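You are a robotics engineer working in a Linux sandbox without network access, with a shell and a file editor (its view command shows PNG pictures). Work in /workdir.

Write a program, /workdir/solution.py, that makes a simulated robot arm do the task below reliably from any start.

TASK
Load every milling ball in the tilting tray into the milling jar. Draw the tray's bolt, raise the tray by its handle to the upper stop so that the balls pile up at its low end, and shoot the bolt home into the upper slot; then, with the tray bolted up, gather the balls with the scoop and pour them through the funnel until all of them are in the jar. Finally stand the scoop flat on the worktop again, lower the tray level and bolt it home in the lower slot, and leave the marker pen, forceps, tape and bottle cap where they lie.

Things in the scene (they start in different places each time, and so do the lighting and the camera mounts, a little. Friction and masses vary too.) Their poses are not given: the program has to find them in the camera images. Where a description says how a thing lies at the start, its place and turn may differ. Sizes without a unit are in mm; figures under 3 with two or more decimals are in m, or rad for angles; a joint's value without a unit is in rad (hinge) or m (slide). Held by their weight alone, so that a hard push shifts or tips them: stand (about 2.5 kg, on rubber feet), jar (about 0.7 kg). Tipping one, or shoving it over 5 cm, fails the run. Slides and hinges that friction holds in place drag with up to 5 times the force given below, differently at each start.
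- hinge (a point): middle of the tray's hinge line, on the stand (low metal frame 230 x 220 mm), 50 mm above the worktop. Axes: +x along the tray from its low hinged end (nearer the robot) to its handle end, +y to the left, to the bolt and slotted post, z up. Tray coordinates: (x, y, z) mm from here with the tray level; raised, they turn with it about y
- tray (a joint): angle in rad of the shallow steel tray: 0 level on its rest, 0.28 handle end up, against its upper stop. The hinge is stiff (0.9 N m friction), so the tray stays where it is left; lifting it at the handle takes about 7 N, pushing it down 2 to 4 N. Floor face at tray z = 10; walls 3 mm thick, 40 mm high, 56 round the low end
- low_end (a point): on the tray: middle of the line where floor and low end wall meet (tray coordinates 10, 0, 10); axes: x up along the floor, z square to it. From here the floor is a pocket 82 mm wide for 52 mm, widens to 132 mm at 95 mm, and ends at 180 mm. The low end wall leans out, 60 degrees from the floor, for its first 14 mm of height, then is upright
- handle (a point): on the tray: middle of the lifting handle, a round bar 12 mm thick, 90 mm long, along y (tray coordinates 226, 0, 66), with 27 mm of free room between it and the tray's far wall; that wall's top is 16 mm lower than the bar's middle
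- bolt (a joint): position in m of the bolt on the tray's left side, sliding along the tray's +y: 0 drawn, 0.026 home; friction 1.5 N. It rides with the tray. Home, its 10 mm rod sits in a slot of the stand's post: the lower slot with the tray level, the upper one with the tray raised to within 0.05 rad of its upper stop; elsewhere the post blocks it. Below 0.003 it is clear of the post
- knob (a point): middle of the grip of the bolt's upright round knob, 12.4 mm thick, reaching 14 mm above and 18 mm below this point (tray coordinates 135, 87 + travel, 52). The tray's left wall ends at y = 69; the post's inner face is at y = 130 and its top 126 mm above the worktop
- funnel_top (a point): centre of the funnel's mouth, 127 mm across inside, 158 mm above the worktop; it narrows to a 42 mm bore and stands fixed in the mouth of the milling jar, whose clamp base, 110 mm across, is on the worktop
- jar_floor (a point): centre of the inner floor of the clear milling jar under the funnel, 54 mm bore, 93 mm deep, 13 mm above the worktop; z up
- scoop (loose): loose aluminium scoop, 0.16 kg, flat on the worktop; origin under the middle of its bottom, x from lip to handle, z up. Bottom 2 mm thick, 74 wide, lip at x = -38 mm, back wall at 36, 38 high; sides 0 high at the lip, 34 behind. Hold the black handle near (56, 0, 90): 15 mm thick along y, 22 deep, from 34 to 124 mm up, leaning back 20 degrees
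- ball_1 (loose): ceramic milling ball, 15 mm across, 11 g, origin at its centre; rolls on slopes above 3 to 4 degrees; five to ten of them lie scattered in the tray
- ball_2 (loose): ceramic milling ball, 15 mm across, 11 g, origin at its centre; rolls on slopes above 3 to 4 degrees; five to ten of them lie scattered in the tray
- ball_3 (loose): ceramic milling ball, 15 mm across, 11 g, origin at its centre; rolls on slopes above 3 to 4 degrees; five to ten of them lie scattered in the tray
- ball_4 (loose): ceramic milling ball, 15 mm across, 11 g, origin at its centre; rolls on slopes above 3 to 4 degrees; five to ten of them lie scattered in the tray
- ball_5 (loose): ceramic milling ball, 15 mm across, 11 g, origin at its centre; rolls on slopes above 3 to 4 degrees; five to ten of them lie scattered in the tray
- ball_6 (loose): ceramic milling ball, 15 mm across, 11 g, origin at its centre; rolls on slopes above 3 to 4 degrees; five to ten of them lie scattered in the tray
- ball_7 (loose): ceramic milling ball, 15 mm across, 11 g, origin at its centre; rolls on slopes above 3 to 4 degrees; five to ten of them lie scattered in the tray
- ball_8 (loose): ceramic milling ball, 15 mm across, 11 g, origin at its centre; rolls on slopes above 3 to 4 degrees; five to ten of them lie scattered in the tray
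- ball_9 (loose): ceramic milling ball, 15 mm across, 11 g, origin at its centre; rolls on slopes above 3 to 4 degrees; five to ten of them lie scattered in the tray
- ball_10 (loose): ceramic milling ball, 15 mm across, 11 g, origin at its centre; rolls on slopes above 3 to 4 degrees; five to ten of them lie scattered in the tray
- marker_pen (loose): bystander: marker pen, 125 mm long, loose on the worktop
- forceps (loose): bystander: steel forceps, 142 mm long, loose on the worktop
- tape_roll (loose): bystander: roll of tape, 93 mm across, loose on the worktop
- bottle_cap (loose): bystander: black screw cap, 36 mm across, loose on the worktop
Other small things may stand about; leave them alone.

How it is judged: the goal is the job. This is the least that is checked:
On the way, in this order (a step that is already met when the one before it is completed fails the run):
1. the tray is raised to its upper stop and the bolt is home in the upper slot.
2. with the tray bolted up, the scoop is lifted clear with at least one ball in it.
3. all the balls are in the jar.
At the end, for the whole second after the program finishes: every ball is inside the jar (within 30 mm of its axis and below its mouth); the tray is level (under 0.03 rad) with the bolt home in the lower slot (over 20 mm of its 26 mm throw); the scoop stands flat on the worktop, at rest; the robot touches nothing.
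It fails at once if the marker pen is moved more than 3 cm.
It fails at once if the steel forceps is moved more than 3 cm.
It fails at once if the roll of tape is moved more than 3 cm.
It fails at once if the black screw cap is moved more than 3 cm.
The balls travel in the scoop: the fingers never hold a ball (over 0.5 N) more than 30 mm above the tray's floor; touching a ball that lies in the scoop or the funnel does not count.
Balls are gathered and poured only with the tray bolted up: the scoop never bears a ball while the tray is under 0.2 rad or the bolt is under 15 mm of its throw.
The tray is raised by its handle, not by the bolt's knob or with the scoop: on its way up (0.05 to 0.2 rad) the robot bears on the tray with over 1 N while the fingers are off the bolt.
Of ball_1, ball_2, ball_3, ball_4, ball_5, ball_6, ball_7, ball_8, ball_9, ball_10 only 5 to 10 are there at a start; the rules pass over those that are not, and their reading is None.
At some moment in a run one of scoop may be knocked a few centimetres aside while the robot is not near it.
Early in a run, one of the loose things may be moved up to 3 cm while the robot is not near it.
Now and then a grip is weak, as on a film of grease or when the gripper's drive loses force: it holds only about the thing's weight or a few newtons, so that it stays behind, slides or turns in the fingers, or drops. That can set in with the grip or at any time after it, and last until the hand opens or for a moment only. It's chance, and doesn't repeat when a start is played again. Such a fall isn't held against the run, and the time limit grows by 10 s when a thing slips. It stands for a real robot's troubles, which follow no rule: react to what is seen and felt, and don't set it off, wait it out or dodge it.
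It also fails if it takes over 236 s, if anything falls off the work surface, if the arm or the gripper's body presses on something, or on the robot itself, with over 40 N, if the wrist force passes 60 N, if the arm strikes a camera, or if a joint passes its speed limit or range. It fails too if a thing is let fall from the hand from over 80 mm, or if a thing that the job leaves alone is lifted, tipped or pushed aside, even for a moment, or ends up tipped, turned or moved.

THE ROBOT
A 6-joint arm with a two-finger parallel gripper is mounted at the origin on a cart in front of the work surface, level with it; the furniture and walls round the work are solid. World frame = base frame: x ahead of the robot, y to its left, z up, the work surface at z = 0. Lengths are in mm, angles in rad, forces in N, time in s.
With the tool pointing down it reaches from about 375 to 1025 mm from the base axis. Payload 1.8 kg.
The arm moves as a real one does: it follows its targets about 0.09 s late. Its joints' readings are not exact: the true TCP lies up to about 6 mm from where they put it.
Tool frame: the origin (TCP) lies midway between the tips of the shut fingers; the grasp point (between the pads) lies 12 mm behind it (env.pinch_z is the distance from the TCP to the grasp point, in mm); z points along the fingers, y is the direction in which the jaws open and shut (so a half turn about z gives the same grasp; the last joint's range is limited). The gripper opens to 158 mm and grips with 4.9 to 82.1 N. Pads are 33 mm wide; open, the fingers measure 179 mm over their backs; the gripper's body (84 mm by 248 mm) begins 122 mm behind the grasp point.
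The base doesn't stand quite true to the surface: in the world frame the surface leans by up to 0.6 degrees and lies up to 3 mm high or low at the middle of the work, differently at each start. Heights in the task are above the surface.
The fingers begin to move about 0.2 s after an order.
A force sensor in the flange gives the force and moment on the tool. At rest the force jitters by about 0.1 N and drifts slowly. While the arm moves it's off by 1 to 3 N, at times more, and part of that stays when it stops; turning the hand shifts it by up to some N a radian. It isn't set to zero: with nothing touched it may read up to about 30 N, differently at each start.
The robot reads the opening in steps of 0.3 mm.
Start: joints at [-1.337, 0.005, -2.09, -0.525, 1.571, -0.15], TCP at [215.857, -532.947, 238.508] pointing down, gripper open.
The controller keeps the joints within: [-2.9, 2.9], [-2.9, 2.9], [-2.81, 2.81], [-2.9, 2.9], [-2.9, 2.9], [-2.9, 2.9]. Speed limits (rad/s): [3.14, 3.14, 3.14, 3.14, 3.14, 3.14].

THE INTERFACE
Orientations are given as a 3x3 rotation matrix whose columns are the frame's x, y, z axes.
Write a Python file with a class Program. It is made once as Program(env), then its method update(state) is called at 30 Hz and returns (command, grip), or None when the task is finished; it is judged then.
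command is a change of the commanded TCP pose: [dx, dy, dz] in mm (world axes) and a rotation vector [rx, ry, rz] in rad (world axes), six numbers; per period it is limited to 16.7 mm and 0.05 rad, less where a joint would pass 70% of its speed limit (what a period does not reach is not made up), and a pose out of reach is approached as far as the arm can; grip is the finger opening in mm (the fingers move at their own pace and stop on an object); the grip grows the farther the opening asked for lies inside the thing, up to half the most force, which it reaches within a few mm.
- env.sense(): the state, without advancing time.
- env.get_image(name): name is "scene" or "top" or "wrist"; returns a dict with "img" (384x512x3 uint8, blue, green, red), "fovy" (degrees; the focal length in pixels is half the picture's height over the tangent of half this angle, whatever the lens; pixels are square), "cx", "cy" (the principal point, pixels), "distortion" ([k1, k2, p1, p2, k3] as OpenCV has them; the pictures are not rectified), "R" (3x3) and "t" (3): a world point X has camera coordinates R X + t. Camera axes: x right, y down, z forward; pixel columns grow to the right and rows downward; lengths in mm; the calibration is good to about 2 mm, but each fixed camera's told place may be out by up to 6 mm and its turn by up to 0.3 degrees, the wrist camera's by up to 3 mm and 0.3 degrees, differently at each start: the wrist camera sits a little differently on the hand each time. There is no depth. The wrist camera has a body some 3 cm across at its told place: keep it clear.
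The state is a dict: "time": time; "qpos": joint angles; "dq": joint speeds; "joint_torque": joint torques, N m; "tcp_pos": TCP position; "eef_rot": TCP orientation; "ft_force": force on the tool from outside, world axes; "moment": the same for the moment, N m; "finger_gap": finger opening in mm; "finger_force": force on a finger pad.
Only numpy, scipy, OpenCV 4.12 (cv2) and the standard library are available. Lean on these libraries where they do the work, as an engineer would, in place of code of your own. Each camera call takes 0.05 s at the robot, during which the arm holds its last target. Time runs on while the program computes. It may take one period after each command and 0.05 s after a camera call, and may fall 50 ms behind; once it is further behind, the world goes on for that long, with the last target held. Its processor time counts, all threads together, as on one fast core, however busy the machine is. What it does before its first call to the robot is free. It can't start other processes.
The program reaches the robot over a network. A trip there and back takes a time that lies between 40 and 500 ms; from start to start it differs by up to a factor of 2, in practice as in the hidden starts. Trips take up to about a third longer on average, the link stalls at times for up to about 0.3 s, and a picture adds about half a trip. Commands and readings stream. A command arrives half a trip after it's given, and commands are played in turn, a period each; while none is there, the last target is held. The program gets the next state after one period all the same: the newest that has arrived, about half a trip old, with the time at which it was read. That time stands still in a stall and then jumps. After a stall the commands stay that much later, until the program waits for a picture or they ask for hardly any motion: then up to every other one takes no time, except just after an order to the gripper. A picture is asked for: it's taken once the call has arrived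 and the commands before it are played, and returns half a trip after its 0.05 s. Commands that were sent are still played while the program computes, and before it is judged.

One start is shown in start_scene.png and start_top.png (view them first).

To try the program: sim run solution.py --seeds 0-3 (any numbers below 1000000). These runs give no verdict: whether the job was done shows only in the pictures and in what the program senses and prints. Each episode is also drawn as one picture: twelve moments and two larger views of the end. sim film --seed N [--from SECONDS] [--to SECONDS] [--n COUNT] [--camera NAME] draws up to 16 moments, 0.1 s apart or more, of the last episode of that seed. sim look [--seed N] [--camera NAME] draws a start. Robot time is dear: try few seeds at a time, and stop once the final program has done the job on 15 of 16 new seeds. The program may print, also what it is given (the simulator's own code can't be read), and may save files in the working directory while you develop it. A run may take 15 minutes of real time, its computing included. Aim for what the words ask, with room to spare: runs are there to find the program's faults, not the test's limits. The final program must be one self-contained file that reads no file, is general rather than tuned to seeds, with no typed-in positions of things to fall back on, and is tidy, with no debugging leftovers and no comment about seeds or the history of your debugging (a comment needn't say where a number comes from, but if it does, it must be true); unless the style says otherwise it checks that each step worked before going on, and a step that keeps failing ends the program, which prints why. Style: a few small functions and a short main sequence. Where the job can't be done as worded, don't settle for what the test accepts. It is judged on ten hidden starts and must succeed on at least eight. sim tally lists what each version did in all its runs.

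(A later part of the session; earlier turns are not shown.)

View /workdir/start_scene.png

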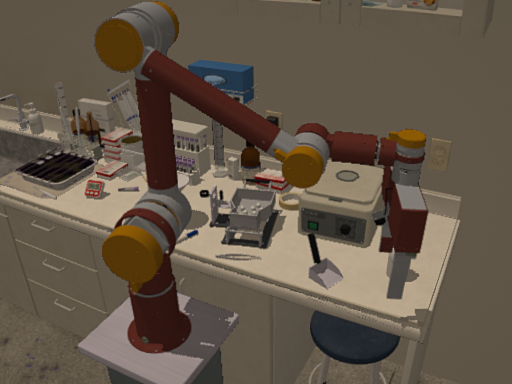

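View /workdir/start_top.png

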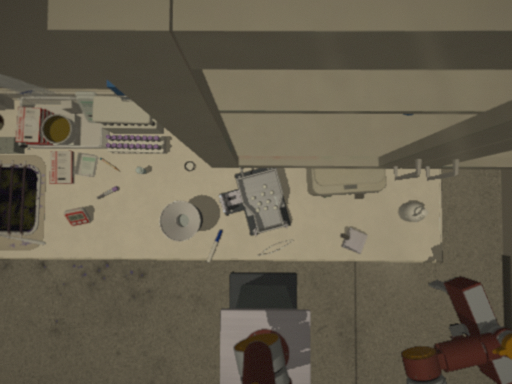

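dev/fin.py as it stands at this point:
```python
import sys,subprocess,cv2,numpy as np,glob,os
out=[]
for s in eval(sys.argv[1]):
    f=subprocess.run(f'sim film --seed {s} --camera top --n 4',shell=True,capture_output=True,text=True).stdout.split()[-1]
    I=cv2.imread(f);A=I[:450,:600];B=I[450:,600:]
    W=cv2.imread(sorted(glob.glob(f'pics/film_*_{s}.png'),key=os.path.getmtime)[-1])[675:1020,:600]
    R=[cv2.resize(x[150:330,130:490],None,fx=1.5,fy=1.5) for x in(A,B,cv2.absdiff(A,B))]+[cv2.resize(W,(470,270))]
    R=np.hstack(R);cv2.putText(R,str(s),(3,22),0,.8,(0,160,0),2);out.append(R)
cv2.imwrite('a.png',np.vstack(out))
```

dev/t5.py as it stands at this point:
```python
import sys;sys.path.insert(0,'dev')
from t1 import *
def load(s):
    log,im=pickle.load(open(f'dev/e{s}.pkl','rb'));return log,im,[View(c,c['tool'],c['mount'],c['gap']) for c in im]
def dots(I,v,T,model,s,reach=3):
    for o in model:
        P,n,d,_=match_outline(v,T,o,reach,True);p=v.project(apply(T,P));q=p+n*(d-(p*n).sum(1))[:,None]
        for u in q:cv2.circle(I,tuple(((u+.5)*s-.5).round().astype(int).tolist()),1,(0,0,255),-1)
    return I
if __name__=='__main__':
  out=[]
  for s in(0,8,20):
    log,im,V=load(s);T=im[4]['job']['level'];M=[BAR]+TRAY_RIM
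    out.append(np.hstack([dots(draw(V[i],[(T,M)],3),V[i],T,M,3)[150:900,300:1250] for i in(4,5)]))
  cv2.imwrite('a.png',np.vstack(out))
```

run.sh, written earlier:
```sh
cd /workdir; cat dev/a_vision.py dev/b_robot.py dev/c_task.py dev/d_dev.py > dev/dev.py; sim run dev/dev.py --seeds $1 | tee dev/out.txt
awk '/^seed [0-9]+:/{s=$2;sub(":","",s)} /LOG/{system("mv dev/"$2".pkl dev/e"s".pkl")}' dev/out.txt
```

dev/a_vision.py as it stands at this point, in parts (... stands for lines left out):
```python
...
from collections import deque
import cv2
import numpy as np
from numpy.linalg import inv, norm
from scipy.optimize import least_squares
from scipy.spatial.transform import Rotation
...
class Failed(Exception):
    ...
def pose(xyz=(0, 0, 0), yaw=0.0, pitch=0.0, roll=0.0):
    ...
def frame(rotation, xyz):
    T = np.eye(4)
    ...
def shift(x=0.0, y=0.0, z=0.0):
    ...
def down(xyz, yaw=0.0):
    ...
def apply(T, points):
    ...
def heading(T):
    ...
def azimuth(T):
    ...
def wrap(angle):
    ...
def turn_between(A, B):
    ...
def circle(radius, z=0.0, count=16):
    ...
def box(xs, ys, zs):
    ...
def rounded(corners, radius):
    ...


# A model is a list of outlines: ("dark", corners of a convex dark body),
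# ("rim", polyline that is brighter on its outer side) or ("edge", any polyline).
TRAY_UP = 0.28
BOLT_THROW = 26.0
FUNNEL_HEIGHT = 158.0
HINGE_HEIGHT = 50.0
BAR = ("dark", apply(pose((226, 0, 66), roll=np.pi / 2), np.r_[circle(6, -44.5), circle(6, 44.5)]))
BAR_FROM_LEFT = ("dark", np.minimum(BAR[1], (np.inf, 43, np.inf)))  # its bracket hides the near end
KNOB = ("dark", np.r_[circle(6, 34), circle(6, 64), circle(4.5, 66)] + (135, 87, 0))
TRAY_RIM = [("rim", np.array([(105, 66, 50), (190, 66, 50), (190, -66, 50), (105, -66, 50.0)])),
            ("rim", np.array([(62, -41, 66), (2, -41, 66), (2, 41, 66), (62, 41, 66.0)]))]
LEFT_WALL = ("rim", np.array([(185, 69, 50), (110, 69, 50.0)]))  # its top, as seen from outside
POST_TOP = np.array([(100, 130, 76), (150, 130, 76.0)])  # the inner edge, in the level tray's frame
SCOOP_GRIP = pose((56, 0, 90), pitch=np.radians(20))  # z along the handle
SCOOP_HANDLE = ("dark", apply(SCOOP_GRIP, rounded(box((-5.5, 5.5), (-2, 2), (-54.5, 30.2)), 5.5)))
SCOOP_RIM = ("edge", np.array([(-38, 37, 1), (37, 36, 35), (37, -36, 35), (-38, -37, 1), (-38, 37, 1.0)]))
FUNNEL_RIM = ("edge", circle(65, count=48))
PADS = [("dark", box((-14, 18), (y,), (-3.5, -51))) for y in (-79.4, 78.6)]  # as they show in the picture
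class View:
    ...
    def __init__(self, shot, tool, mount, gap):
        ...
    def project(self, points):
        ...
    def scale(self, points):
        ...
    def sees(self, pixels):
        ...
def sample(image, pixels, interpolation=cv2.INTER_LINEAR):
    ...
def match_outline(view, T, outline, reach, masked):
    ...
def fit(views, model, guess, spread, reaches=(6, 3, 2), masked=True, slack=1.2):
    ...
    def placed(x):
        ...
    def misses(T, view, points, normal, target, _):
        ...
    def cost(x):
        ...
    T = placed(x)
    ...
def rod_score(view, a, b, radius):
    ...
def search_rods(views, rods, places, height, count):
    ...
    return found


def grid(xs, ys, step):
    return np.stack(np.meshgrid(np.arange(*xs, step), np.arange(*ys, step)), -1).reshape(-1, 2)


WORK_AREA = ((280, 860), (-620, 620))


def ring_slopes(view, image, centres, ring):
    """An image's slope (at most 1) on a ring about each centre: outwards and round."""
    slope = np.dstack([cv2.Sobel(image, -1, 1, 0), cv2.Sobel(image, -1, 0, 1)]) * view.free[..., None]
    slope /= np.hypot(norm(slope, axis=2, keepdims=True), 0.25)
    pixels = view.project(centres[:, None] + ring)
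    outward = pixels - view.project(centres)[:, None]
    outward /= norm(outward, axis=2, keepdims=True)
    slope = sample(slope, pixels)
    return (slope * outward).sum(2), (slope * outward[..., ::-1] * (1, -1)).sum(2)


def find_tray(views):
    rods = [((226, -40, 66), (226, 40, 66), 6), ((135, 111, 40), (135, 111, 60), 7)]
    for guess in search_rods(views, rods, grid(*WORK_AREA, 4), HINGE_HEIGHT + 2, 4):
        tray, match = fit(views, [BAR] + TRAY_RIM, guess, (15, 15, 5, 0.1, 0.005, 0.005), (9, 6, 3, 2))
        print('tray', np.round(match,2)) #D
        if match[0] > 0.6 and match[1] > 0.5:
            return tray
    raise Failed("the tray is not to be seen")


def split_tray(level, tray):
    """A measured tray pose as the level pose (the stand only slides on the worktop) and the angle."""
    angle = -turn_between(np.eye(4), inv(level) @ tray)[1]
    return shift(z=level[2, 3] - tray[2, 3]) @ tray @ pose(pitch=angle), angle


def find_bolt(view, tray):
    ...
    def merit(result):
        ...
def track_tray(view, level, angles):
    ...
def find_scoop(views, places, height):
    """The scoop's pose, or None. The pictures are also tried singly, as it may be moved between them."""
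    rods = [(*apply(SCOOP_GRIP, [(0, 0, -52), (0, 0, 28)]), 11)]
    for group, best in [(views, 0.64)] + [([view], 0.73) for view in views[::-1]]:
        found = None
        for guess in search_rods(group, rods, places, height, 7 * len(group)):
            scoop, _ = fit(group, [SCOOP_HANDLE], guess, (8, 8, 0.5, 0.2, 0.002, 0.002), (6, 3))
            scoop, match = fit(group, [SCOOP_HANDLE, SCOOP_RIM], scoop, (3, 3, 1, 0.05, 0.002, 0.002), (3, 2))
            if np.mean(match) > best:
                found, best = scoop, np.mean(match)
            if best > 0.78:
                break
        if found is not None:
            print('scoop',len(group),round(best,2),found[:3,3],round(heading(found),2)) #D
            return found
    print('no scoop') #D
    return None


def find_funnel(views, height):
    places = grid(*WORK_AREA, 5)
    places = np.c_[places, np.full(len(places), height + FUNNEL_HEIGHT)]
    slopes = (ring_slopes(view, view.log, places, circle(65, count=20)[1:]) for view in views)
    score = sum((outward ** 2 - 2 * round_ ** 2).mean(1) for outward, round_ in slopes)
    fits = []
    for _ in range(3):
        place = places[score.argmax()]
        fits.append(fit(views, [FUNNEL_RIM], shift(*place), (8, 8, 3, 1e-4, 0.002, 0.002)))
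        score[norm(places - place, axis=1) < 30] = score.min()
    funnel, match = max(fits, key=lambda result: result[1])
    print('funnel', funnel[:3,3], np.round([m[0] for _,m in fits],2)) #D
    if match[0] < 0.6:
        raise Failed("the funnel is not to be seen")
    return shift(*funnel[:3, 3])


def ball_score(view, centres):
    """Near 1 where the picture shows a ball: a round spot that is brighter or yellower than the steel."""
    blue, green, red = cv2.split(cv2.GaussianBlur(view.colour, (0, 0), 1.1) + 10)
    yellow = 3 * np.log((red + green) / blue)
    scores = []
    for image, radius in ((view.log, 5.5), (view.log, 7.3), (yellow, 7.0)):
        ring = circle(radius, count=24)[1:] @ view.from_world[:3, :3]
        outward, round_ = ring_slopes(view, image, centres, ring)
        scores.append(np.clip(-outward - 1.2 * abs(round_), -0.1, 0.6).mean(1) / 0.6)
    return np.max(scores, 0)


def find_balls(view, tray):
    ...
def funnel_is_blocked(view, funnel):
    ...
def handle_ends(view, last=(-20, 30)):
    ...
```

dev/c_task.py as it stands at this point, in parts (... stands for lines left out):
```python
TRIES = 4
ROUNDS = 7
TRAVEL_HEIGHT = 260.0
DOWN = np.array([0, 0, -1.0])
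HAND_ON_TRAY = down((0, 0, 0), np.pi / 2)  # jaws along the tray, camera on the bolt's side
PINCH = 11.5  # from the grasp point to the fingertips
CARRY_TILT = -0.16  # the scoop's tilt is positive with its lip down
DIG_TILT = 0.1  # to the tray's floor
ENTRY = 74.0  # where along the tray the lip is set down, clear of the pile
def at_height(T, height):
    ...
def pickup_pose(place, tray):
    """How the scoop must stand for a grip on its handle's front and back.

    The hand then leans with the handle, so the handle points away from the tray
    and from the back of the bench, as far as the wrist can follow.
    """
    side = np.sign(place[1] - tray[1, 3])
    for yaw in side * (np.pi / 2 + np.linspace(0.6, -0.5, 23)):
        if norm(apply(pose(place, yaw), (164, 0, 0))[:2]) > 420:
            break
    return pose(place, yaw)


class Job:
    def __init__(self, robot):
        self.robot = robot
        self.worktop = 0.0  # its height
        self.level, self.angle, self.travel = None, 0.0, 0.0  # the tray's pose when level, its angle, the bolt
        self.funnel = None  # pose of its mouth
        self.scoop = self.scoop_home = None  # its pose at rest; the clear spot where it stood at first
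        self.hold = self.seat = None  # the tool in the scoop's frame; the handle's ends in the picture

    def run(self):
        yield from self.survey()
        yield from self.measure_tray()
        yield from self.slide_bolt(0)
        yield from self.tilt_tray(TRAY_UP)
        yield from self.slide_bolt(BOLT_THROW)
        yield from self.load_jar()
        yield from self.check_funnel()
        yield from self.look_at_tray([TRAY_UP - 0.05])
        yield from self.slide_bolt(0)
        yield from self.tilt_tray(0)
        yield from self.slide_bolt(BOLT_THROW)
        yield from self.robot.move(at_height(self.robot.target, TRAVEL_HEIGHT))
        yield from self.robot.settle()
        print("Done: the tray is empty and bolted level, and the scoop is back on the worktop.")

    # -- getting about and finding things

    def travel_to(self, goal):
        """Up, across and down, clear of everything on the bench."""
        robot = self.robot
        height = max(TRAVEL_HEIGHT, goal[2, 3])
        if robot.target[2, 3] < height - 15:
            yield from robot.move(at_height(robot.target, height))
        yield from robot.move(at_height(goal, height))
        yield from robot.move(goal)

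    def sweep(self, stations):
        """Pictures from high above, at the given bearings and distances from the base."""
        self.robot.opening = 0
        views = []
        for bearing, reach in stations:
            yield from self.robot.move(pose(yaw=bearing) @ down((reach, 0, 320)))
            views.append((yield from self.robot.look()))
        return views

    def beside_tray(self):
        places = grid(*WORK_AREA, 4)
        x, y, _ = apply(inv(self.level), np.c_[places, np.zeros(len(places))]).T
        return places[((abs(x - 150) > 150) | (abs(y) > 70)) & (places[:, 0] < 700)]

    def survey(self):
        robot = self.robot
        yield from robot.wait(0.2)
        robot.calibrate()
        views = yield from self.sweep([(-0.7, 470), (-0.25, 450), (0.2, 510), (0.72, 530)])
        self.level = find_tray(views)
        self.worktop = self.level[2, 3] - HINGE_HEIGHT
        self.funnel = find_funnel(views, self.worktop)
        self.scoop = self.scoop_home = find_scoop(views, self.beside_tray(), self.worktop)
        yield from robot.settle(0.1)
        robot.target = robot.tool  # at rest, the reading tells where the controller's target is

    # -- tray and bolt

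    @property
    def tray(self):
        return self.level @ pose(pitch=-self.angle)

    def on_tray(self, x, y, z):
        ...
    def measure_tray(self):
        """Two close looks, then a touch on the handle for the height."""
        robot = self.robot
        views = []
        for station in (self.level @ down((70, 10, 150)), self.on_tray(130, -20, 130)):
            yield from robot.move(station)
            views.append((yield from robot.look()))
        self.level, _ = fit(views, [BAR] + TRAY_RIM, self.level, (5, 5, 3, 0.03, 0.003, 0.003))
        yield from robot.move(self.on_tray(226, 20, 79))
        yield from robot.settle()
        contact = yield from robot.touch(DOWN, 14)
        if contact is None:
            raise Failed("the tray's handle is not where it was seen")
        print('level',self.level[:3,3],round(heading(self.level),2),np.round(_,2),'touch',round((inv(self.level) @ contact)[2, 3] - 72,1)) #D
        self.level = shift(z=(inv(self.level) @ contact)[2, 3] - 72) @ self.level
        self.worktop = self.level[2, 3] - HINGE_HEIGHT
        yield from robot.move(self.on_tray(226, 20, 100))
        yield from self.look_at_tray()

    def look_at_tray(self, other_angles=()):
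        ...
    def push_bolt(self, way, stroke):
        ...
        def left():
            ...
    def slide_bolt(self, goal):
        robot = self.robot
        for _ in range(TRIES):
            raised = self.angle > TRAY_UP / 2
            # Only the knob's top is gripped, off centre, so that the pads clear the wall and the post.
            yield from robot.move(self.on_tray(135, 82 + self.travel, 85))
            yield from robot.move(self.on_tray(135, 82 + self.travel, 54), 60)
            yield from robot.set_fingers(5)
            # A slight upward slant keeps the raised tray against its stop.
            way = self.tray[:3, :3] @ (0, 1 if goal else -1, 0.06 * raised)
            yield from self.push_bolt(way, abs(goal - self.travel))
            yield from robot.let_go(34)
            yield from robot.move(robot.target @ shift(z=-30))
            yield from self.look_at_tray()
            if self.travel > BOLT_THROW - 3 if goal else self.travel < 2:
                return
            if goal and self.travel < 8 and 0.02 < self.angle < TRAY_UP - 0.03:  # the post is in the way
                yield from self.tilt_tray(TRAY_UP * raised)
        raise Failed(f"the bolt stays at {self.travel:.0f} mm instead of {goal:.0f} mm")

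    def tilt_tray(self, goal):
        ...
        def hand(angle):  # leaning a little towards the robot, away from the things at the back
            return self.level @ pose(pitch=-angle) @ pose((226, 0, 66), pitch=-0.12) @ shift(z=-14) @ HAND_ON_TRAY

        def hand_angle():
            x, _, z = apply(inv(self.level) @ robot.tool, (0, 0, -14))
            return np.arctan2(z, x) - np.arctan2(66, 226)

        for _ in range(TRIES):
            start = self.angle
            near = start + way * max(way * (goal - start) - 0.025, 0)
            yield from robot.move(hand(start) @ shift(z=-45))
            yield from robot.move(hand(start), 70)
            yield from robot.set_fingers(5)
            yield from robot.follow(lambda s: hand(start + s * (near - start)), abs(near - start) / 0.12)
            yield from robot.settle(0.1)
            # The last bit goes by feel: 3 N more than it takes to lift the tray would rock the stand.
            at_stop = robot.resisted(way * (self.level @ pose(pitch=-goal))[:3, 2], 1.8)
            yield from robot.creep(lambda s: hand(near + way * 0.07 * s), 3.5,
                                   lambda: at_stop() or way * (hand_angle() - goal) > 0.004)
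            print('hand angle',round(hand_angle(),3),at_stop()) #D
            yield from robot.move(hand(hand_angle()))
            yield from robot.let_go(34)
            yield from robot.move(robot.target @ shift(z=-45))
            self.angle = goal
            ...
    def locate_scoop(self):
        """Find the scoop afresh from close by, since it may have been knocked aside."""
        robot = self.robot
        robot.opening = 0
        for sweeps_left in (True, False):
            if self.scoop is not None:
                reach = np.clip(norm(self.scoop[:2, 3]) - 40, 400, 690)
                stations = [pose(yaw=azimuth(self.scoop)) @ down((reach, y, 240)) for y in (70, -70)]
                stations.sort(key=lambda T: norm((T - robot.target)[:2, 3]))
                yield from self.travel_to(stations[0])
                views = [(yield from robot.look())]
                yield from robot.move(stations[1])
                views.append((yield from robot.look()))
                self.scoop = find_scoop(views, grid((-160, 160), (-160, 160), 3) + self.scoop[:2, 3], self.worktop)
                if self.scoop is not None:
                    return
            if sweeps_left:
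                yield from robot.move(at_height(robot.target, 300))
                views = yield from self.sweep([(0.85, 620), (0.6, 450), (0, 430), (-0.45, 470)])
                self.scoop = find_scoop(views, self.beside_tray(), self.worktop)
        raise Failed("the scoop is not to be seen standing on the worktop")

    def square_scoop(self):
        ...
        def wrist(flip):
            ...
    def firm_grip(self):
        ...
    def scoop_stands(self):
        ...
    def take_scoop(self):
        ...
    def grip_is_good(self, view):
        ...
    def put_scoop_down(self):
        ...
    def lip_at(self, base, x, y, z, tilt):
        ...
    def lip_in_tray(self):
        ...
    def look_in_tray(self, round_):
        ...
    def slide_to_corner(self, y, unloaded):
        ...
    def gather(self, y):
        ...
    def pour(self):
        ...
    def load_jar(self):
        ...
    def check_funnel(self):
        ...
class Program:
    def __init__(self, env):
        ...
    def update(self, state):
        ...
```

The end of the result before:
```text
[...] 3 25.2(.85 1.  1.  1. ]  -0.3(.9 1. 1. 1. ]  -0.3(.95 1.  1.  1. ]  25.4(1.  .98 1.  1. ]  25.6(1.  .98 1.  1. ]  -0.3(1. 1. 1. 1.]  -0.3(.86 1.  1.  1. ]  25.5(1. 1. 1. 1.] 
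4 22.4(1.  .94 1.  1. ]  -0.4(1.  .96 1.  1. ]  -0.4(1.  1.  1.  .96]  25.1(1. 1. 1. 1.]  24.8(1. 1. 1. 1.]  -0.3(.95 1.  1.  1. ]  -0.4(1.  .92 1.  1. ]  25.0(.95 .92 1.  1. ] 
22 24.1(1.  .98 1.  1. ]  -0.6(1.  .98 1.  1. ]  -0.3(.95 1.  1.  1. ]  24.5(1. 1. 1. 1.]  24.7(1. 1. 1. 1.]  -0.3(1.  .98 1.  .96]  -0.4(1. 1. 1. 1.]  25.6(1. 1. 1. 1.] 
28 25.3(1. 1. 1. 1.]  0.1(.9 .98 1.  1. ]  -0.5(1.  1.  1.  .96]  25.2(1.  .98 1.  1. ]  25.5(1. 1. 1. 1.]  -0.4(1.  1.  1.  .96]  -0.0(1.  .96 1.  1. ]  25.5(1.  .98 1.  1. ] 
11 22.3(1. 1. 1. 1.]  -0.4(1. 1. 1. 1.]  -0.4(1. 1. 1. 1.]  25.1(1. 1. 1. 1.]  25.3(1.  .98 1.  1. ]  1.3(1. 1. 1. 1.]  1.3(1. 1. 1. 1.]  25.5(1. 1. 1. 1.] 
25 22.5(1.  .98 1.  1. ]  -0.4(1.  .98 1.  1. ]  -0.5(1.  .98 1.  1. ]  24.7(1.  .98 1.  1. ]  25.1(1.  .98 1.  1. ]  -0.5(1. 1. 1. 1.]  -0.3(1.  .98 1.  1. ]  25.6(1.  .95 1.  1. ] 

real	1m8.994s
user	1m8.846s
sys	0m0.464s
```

```bash
cd /workdir; cat dev/a_vision.py dev/b_robot.py dev/c_task.py | grep -v '#D' > solution.py; python3 -m pyflakes solution.py; awk 'length>116' solution.py; sim run solution.py --seeds 104,106,108,109 | grep -v -e drawn -e printed; python3 dev/fin.py 104,106,108,109; sim tally | tail -1
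```

View /workdir/a.png

```text
seed 104: ran (131.46 s, 4.27 s of it while the program computed)
  peaks (forces smoothed over 0.04 s; joint_speed as a share of its limit): {'wrist_N': 17.25, 'joint_speed': 0.63}
    Done: the tray is empty and bolted level, and the scoop is back on the worktop.
seed 106: ran (140.82 s, 6.7 s of it while the program computed)
  peaks (forces smoothed over 0.04 s; joint_speed as a share of its limit): {'wrist_N': 20.35, 'joint_speed': 0.6}
    Done: the tray is empty and bolted level, and the scoop is back on the worktop.
seed 108: ran (131.53 s, 4.37 s of it while the program computed)
  peaks (forces smoothed over 0.04 s; joint_speed as a share of its limit): {'wrist_N': 17.93, 'joint_speed': 0.6}
    Done: the tray is empty and bolted level, and the scoop is back on the worktop.
seed 109: ran (131.89 s, 4.28 s of it while the program computed)
  peaks (forces smoothed over 0.04 s; joint_speed as a share of its limit): {'wrist_N': 15.82, 'joint_speed': 0.58}
    Done: the tray is empty and bolted level, and the scoop is back on the worktop.
4 run
version 15, solution.py as it stands: 4 runs, on seeds 104,106,108-109; peak wrist force 20 N, highest fall 110 mm, largest shift of a thing to be left alone 6 mm
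```

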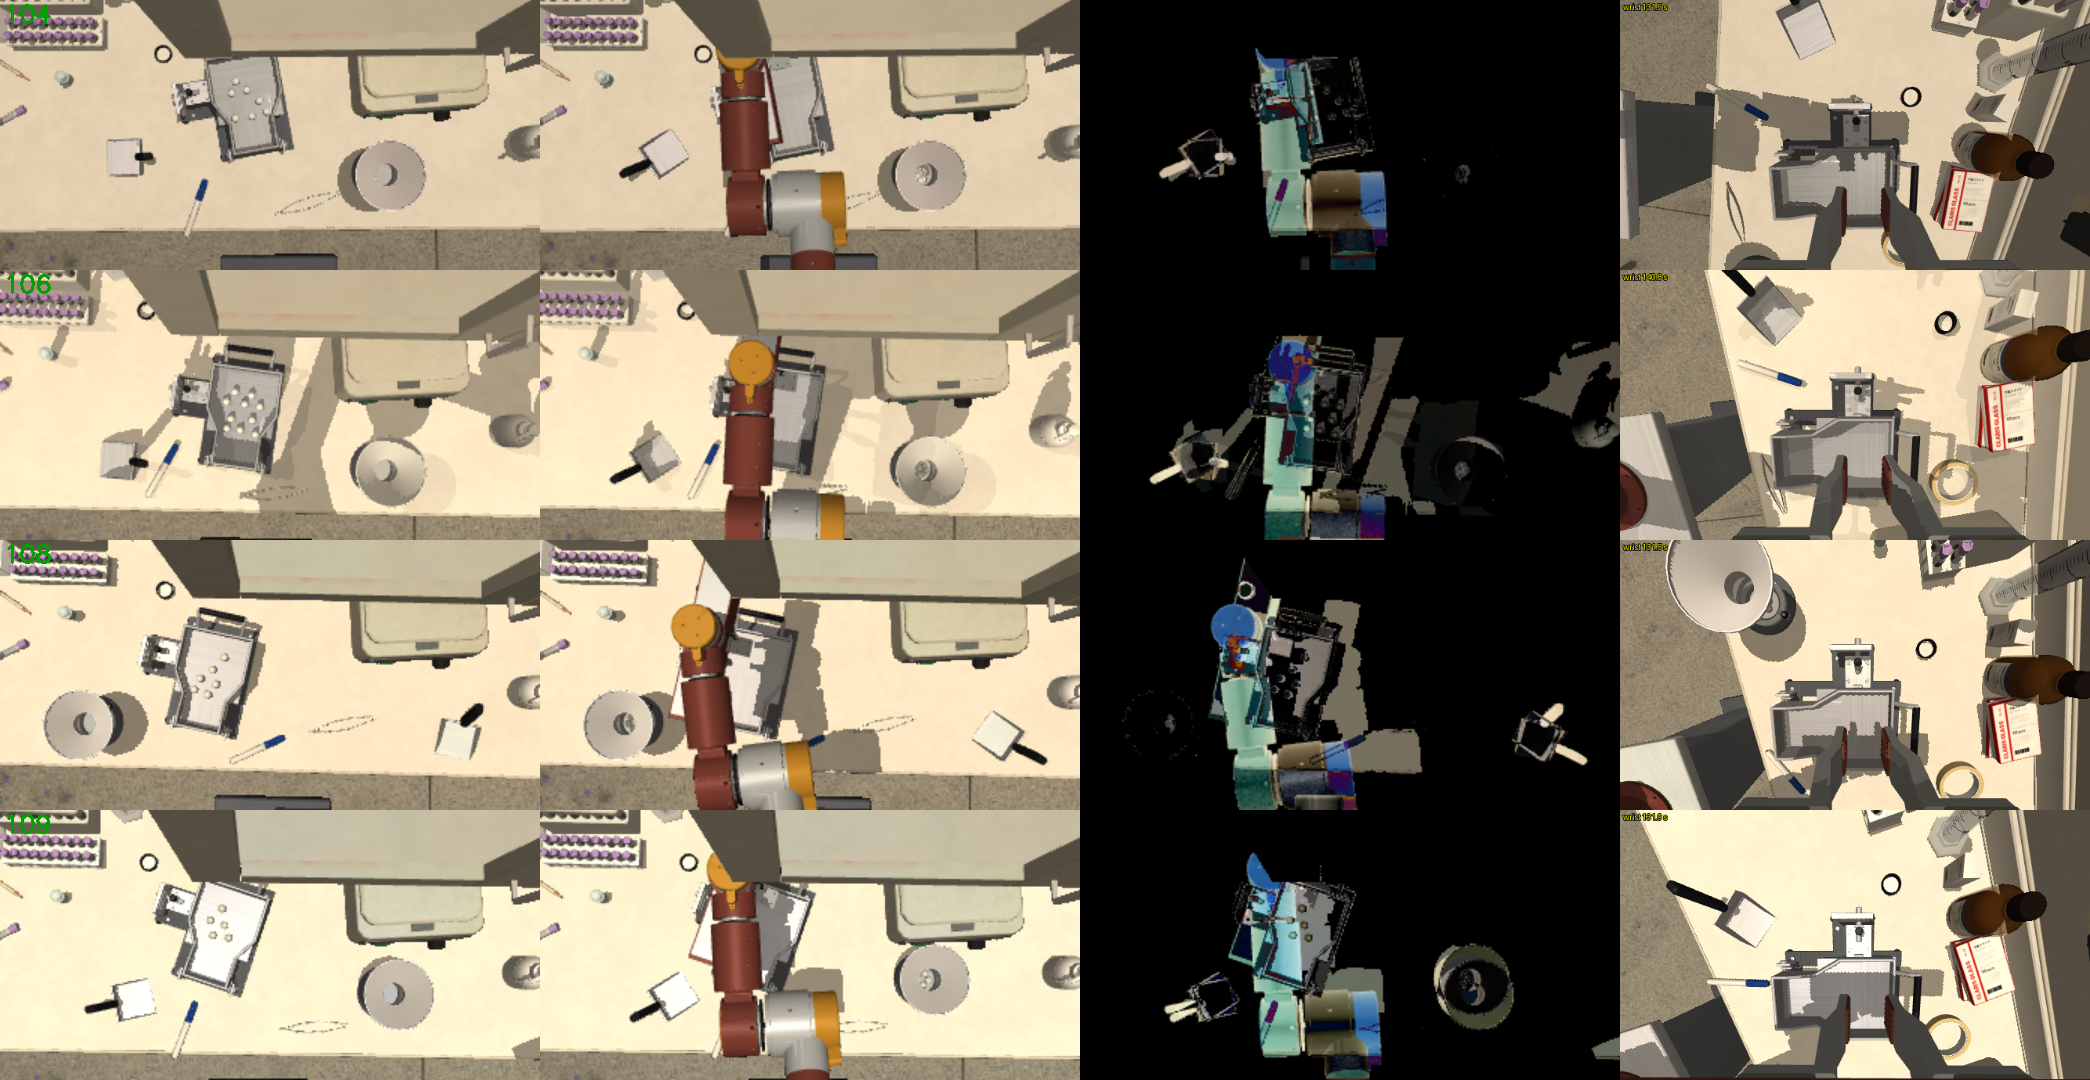

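```bash
cd /workdir; cat > dev/seq.py <<'E'
import sys,subprocess,cv2,numpy as np
s,cam=sys.argv[1:3];x0,x1,y0,y1=eval(sys.argv[3]);out=[];A=None
for a,b in eval(sys.argv[4]):
    I=cv2.imread(subprocess.run(f'sim film --seed {s} --camera {cam} --n 4 --from {a} --to {b}',shell=True,capture_output=True,text=True).stdout.split()[-1]);row=[]
    for B in (I[:450,:600],I[:450,600:],I[450:,:600],I[450:,600:]):
        if A is None:A=B
        c=lambda x:cv2.resize(x[y0:y1,x0:x1],(240,240*(y1-y0)//(x1-x0)),interpolation=cv2.INTER_CUBIC)
        t=c(B);t[:16,:100]=B[:16,:100];row+=[t,c(cv2.absdiff(A,B))]
    out.append(np.hstack(row))
cv2.imwrite(sys.argv[5],np.vstack(out))
E
python3 dev/seq.py 109 top 340,450,200,300 '[(0,3),(4,7),(8,14),(20,60),(70,100)]' a.png;python3 dev/seq.py 106 top 200,260,255,310 '[(0,30),(35,38),(46,52),(53,54.5),(55,58)]' b.png
```

View /workdir/a.png

View /workdir/b.png

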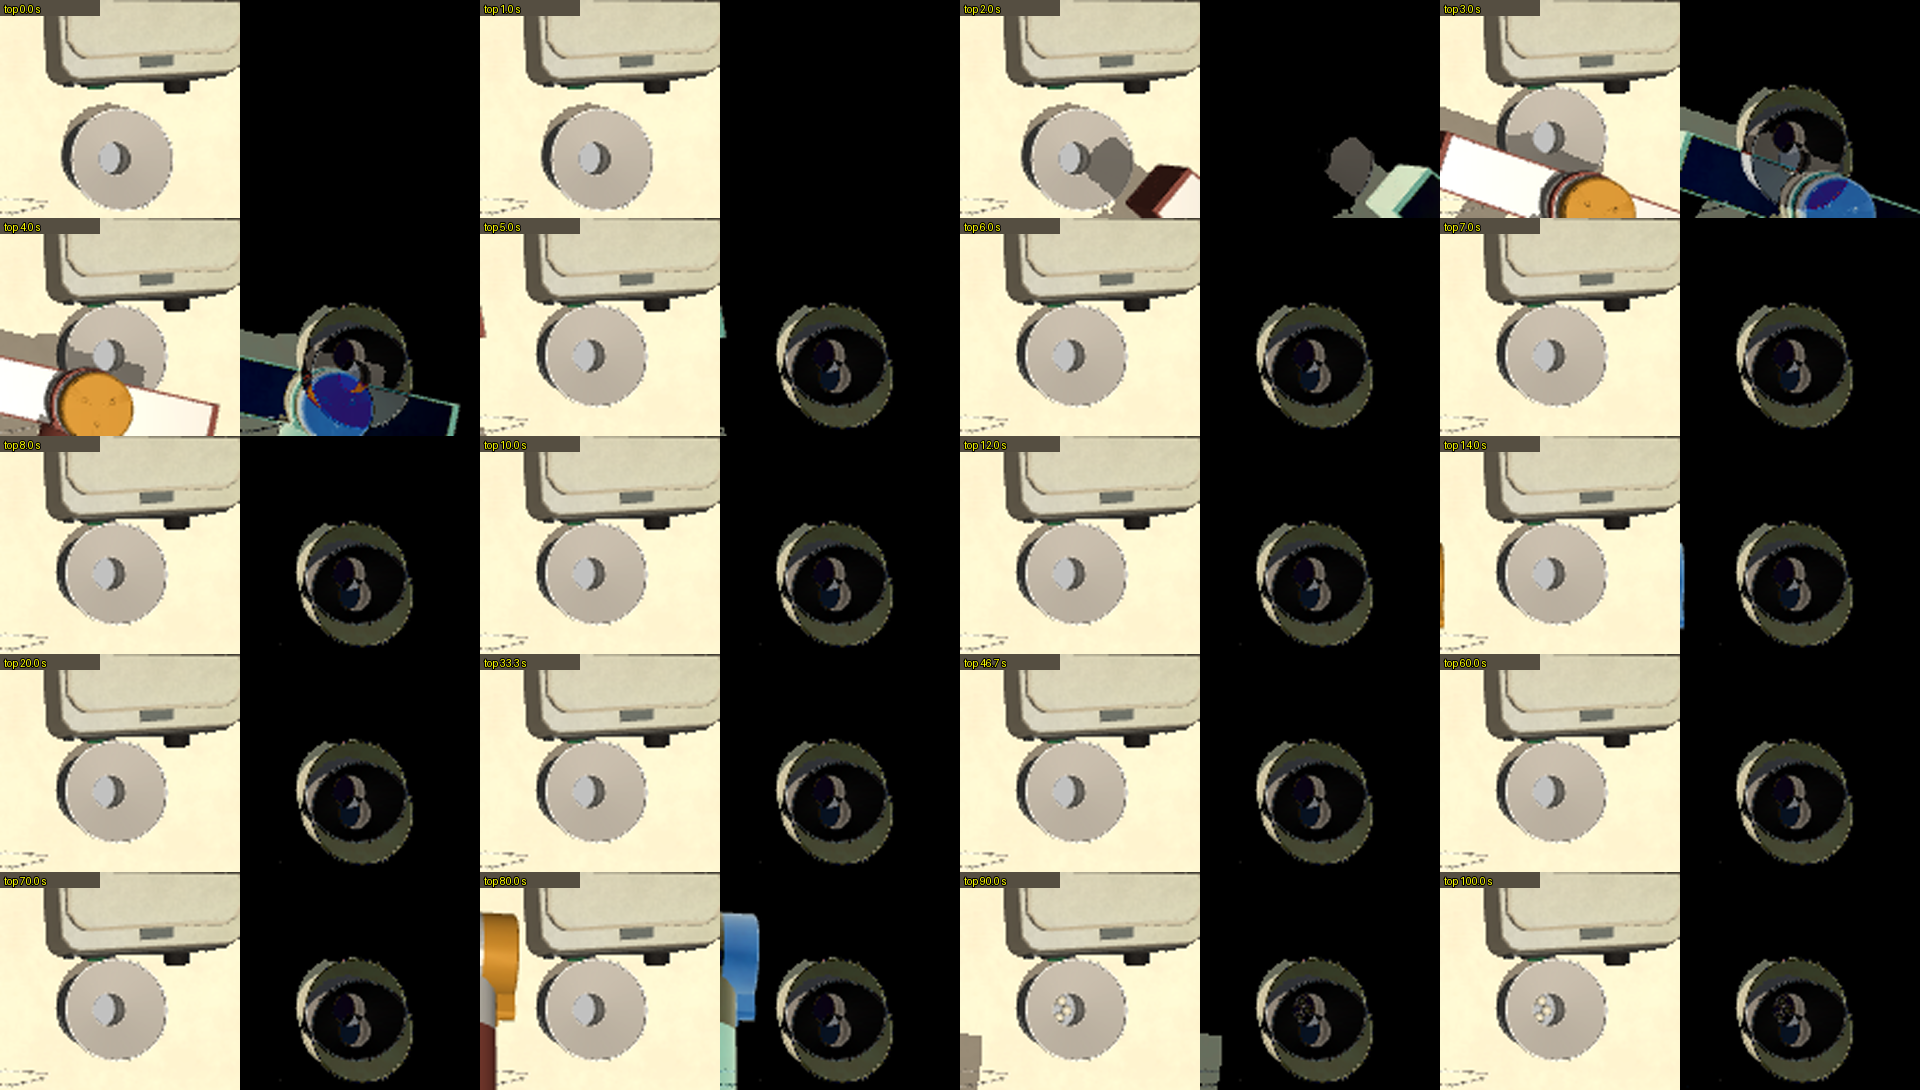

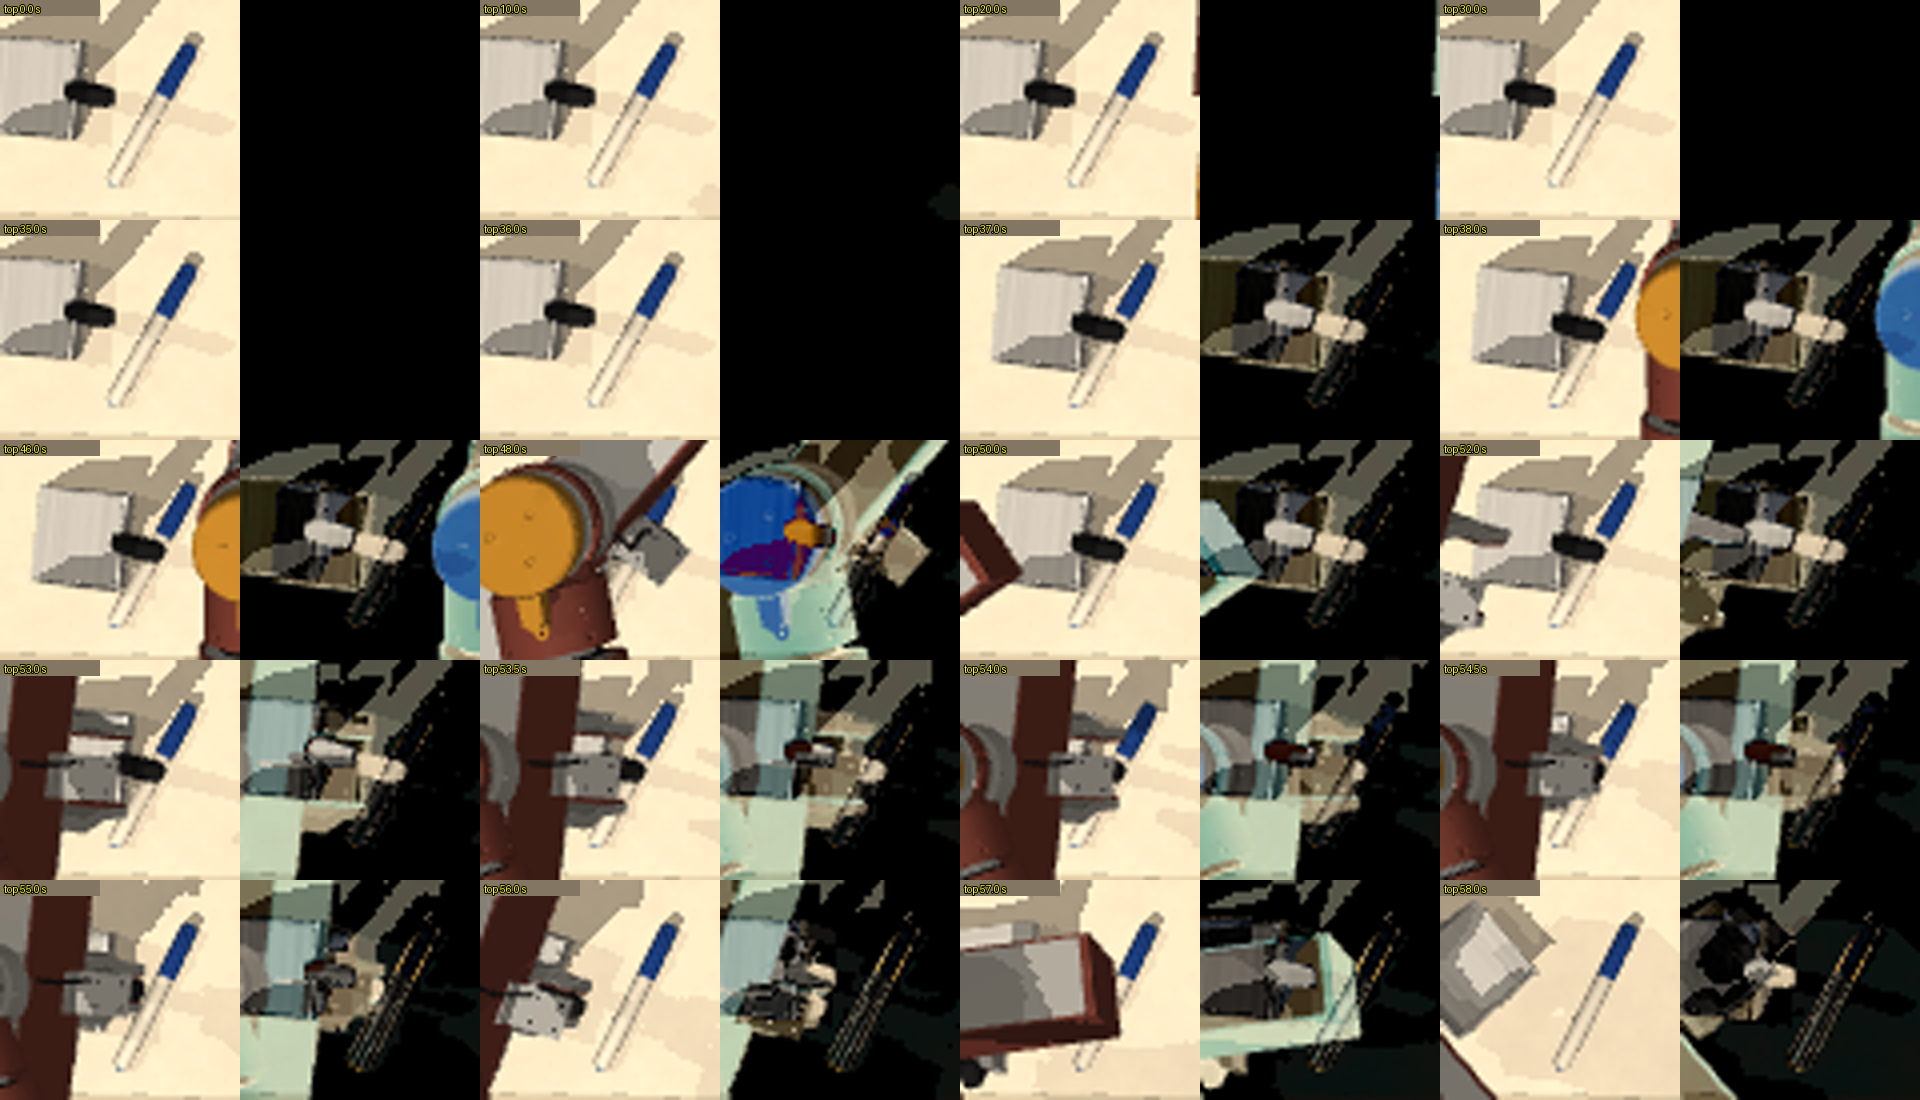

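```bash
cd /workdir; python3 - <<'E'
p='dev/a_vision.py';s=open(p).read()
old=s[s.index("def find_tray("):s.index("def split_tray(")]
new='''def groupings(views):
    """All the pictures together, then each alone, the latest first: a thing may be moved between them."""
    return [views] + [[view] for view in views[::-1]]


def find_tray(views):
    rods = [((226, -40, 66), (226, 40, 66), 6), ((135, 111, 40), (135, 111, 60), 7)]
    for group in groupings(views):
        for guess in search_rods(group, rods, grid(*WORK_AREA, 4), HINGE_HEIGHT + 2, 4):
            tray, match = fit(group, [BAR] + TRAY_RIM, guess, (15, 15, 5, 0.1, 0.005, 0.005), (9, 6, 3, 2))
            print('tray', np.round(match,2)) #D
            if min(match[:2]) > 0.7:
                return tray
    raise Failed("the tray is not to be seen")


'''
s=s.replace(old,new)
s=s.replace('''    """The scoop's pose, or None. The pictures are also tried singly, as it may be moved between them."""''','''    """The standing scoop's pose, or None."""''')
s=s.replace('''    for group, best in [(views, 0.64)] + [([view], 0.73) for view in views[::-1]]:
        found = None
''','''    for group in groupings(views):
        found, best = None, 0.64 if len(group) > 1 else 0.73
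''')
old=s[s.index("def find_funnel("):s.index("def ball_score(")]
new='''def find_funnel(views, places, height):
    places = np.c_[places, np.full(len(places), height + FUNNEL_HEIGHT)]
    for group in groupings(views):
        slopes = (ring_slopes(view, view.log, places, circle(65, count=20)[1:]) for view in group)
        score = sum((outward ** 2 - 2 * round_ ** 2).mean(1) for outward, round_ in slopes)
        for _ in range(3):
            place = places[score.argmax()]
            funnel, match = fit(group, [FUNNEL_RIM], shift(*place), (8, 8, 3, 1e-4, 0.002, 0.002))
            in_sight = sum(view.sees(view.project(apply(funnel, FUNNEL_RIM[1]))[None]).mean() for view in group)
            print('funnel', len(group),funnel[:3,3], round(match[0],2),round(in_sight,2)) #D
            if match[0] > 0.7 and in_sight > 0.6:
                return shift(*funnel[:3, 3])
            score[norm(places - place, axis=1) < 30] = score.min()
    raise Failed("the funnel is not to be seen")


'''
s=s.replace(old,new)
s=s.replace('''WORK_AREA = ((280, 860), (-620, 620))
''','''def around(T, radius):
    return grid((-radius, radius), (-radius, radius), 3) + T[:2, 3]
''').replace("HINGE_HEIGHT = 50.0\n","HINGE_HEIGHT = 50.0\nWORK_AREA = ((280, 860), (-620, 620))\n")
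open(p,'w').write(s)

p='dev/c_task.py';s=open(p).read()
s=s.replace("find_funnel(views, self.worktop)","find_funnel(views, grid(*WORK_AREA, 5), self.worktop)")
s=s.replace('''        yield from self.load_jar()
''','''        yield from self.measure_funnel()
        yield from self.load_jar()
''')
s=s.replace('''    def beside_tray(self):''','''    def look_closely(self, thing, height):
        """Two pictures from above a thing, one from either side."""
        robot = self.robot
        robot.opening = 0
        reach = np.clip(norm(thing[:2, 3]) - 40, 400, 690)
        stations = [pose(yaw=azimuth(thing)) @ down((reach, y, height)) for y in (70, -70)]
        stations.sort(key=lambda T: norm((T - robot.target)[:2, 3]))
        yield from self.travel_to(stations[0])
        first = yield from robot.look()
        yield from robot.move(stations[1])
        return [first, (yield from robot.look())]

    def beside_tray(self):''')
old=s[s.index("                reach = np.clip(norm(self.scoop[:2, 3]) - 40"):s.index("                if self.scoop is not None:\n                    return")]
s=s.replace(old,'''                views = yield from self.look_closely(self.scoop, 240)
                self.scoop = find_scoop(views, around(self.scoop, 160), self.worktop)
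''')
s=s.replace('''        robot = self.robot
        robot.opening = 0
        for sweeps_left in''','''        robot = self.robot
        for sweeps_left in''')
s=s.replace('''    # -- tray and bolt
''','''    def measure_funnel(self):
        """Find the funnel afresh, since the jar may have been moved."""
        views = yield from self.look_closely(self.funnel, 280)
        self.funnel = find_funnel(views, around(self.funnel, 70), self.worktop)

    # -- tray and bolt
''')
old=s[s.index("        views = []\n        for station in (self.level @ down"):s.index("        yield from robot.move(self.on_tray(226, 20, 79))")]
s=s.replace(old,'''        for _ in range(TRIES):
            views = []
            for station in (self.level @ down((70, 10, 150)), self.on_tray(130, -20, 130)):
                yield from robot.move(station)
                views.append((yield from robot.look()))
            self.level, match = fit(views, [BAR] + TRAY_RIM, self.level, (5, 5, 3, 0.03, 0.003, 0.003))
            if min(match[:2]) > 0.7:
                break
            self.level = find_tray(views)
        else:
            raise Failed("the tray cannot be measured")
''').replace("np.round(_,2),'touch'","np.round(match,2),'touch'")
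open(p,'w').write(s)
E
cat > dev/t26.py <<'E'
import sys;sys.path.insert(0,'dev')
from t5 import *
import io,contextlib
for s in (104,103,2,5,6,7,9,10,12,16,30,31):
    log,im,V=load(s);j=im[7]['job'];R=[]
    with contextlib.redirect_stdout(io.StringIO()):
        for G in [V[1:5]]+[[v] for v in V[1:5]]+[V[5:7],V[6:7]]:
            try:R.append(round(norm((find_tray(G)-j['level'])[:3,3]),1))
            except Failed:R.append(None)
        R.append('| F')
        for G in [V[1:5]]+[[v] for v in V[1:5]]+[V[-1:]]:
            try:R.append(round(norm((find_funnel(G,grid(*WORK_AREA,5),float(j['worktop']))-j['funnel'])[:3,3]),1))
            except Failed:R.append(None)
    print(s,*R)
E
python3 dev/t26.py
```

```text
104 2.1 None 1.4 3.4 None 0.2 8.0 | F 0.1 4.8 4.1 10.7 None 1.7
103 2.2 None 0.8 1.5 None 0.3 0.3 | F 0.2 5.2 3.3 None None 2.5
2 1.6 None 0.8 0.5 None 0.3 0.2 | F 0.2 None None 0.7 2.0 1.6
5 2.5 None 1.1 2.3 2.8 1.0 1.2 | F 0.3 9.6 5.7 None None 3.7
6 1.3 None 1.5 1.7 None 2.2 2.3 | F 0.1 2.8 2.5 None None 0.8
7 2.7 None 1.2 2.1 3.0 1.1 1.0 | F 0.2 None None 4.5 0.9 0.7
9 1.9 None 1.9 1.8 None 1.8 2.0 | F 0.0 2.5 3.9 3.4 None 0.4
10 1.9 0.6 1.5 1.9 None 1.4 5.2 | F 0.0 None None 3.2 1.0 2.4
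12 2.1 None 0.8 1.3 None 0.9 0.8 | F 0.2 None None 4.3 6.5 1.4
16 0.9 None 0.8 1.9 None 2.0 2.2 | F 0.0 None None 2.8 4.6 2.3
30 2.6 None 2.5 2.0 3.4 1.9 1.0 | F 0.1 4.4 None 2.3 None 1.4
31 3.1 None 3.3 1.0 None 1.1 1.3 | F 0.2 None None 6.7 3.6 3.8
```

```bash
cd /workdir; sh dev/run.sh 109 >/dev/null; cat dev/out.txt | cut -c1-130; cat dev/a_vision.py dev/b_robot.py dev/c_task.py | grep -v '#D' > solution.py; python3 -m pyflakes solution.py; python3 - <<'E'
import sys;sys.path.insert(0,'dev')
from t5 import *
log,im,V=load(109);F=im[-1]['job']['funnel'];ids=[i for i,c in enumerate(im) if abs(c['tool'][2,3]-280)<4]
cv2.imwrite('a.png',np.hstack([draw(V[i],[(F,[FUNNEL_RIM])]) for i in ids+[-1]]))
E
```

View /workdir/a.png

```text
seed 109: ran (140.21 s, 5.05 s of it while the program computed)
  peaks (forces smoothed over 0.04 s; joint_speed as a share of its limit): {'wrist_N': 14.78, 'joint_speed': 0.59}
  printed:
    LOG r44021
    tray [0.96 0.91 0.6 ]
    funnel 4 [ 487.205 -217.778  163.295] 0.61 3.0
    funnel 4 [ 628.439 -216.05   164.008] 0.28 2.33
    funnel 4 [ 652.539 -200.3    165.502] 0.31 2.24
    funnel 1 [580.152 167.713 162.856] 0.41 1.0
    funnel 1 [587.804 141.908 162.474] 0.36 1.0
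    funnel 1 [610.516 135.226 162.066] 0.4 1.0
    funnel 1 [ 487.988 -216.146  164.666] 0.92 1.0
    scoop 4 0.85 [437.836 292.701   4.388] 1.8
    level [477.817 142.034  58.188] -0.31 [0.93 0.85 0.64] touch -1.1
    track 0.009 [-0.501  1.197] travel 22.3 [1. 1. 1. 1.]
    track 0.01 [-0.054  0.181] travel -0.2 [0.95 1.   1.   1.  ]
    hand angle 0.284 False
    track 0.283 [-1.373  0.083] travel -0.3 [1. 1. 1. 1.]
    track 0.293 [-0.276  0.351] travel 25.7 [1. 1. 1. 1.]
    funnel 2 [ 487.714 -219.068  165.169] 0.81 2.0
    scoop 2 0.88 [437.44  293.226   6.722] 1.8
    along [-0.619 -3.377] -0.017 [0.95 0.89]
    65.8833 seat [-19  28] 21.84
    in tray 0.286 [-0.287 -3.466] [1.   0.9  0.86]
    balls [-23.0, -4.0, 34.0] 1.0
    79.575 floor 3.5 y 0.0 corner [ 1.377 -0.142  4.021]
    in tray 0.271 [-0.123 -0.505] [0.97 0.82 0.83]
    balls [-21.0] 0.45
    put 2.1
    along [-3.308 -1.767] -0.015 [0.95 0.96]
    throat 0.5870370062592009
    track 0.276 [0.362 3.695] travel 25.3 [1.   0.96 1.   1.  ]
    track 0.281 [0.087 0.078] travel -0.2 [1. 1. 1. 1.]
    hand angle 0.011 True
    track 0.011 [ 0.639 -0.054] travel -0.4 [0.76 1.   1.   1.  ]
    track 0.009 [-0.02   0.036] travel 25.2 [1. 1. 1. 1.]
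    Done: the tray is empty and bolted level, and the scoop is back on the worktop.
    END 135.4917
seed 109 drawn, picture: /workdir/pics/film_58_109.png
1 run
```

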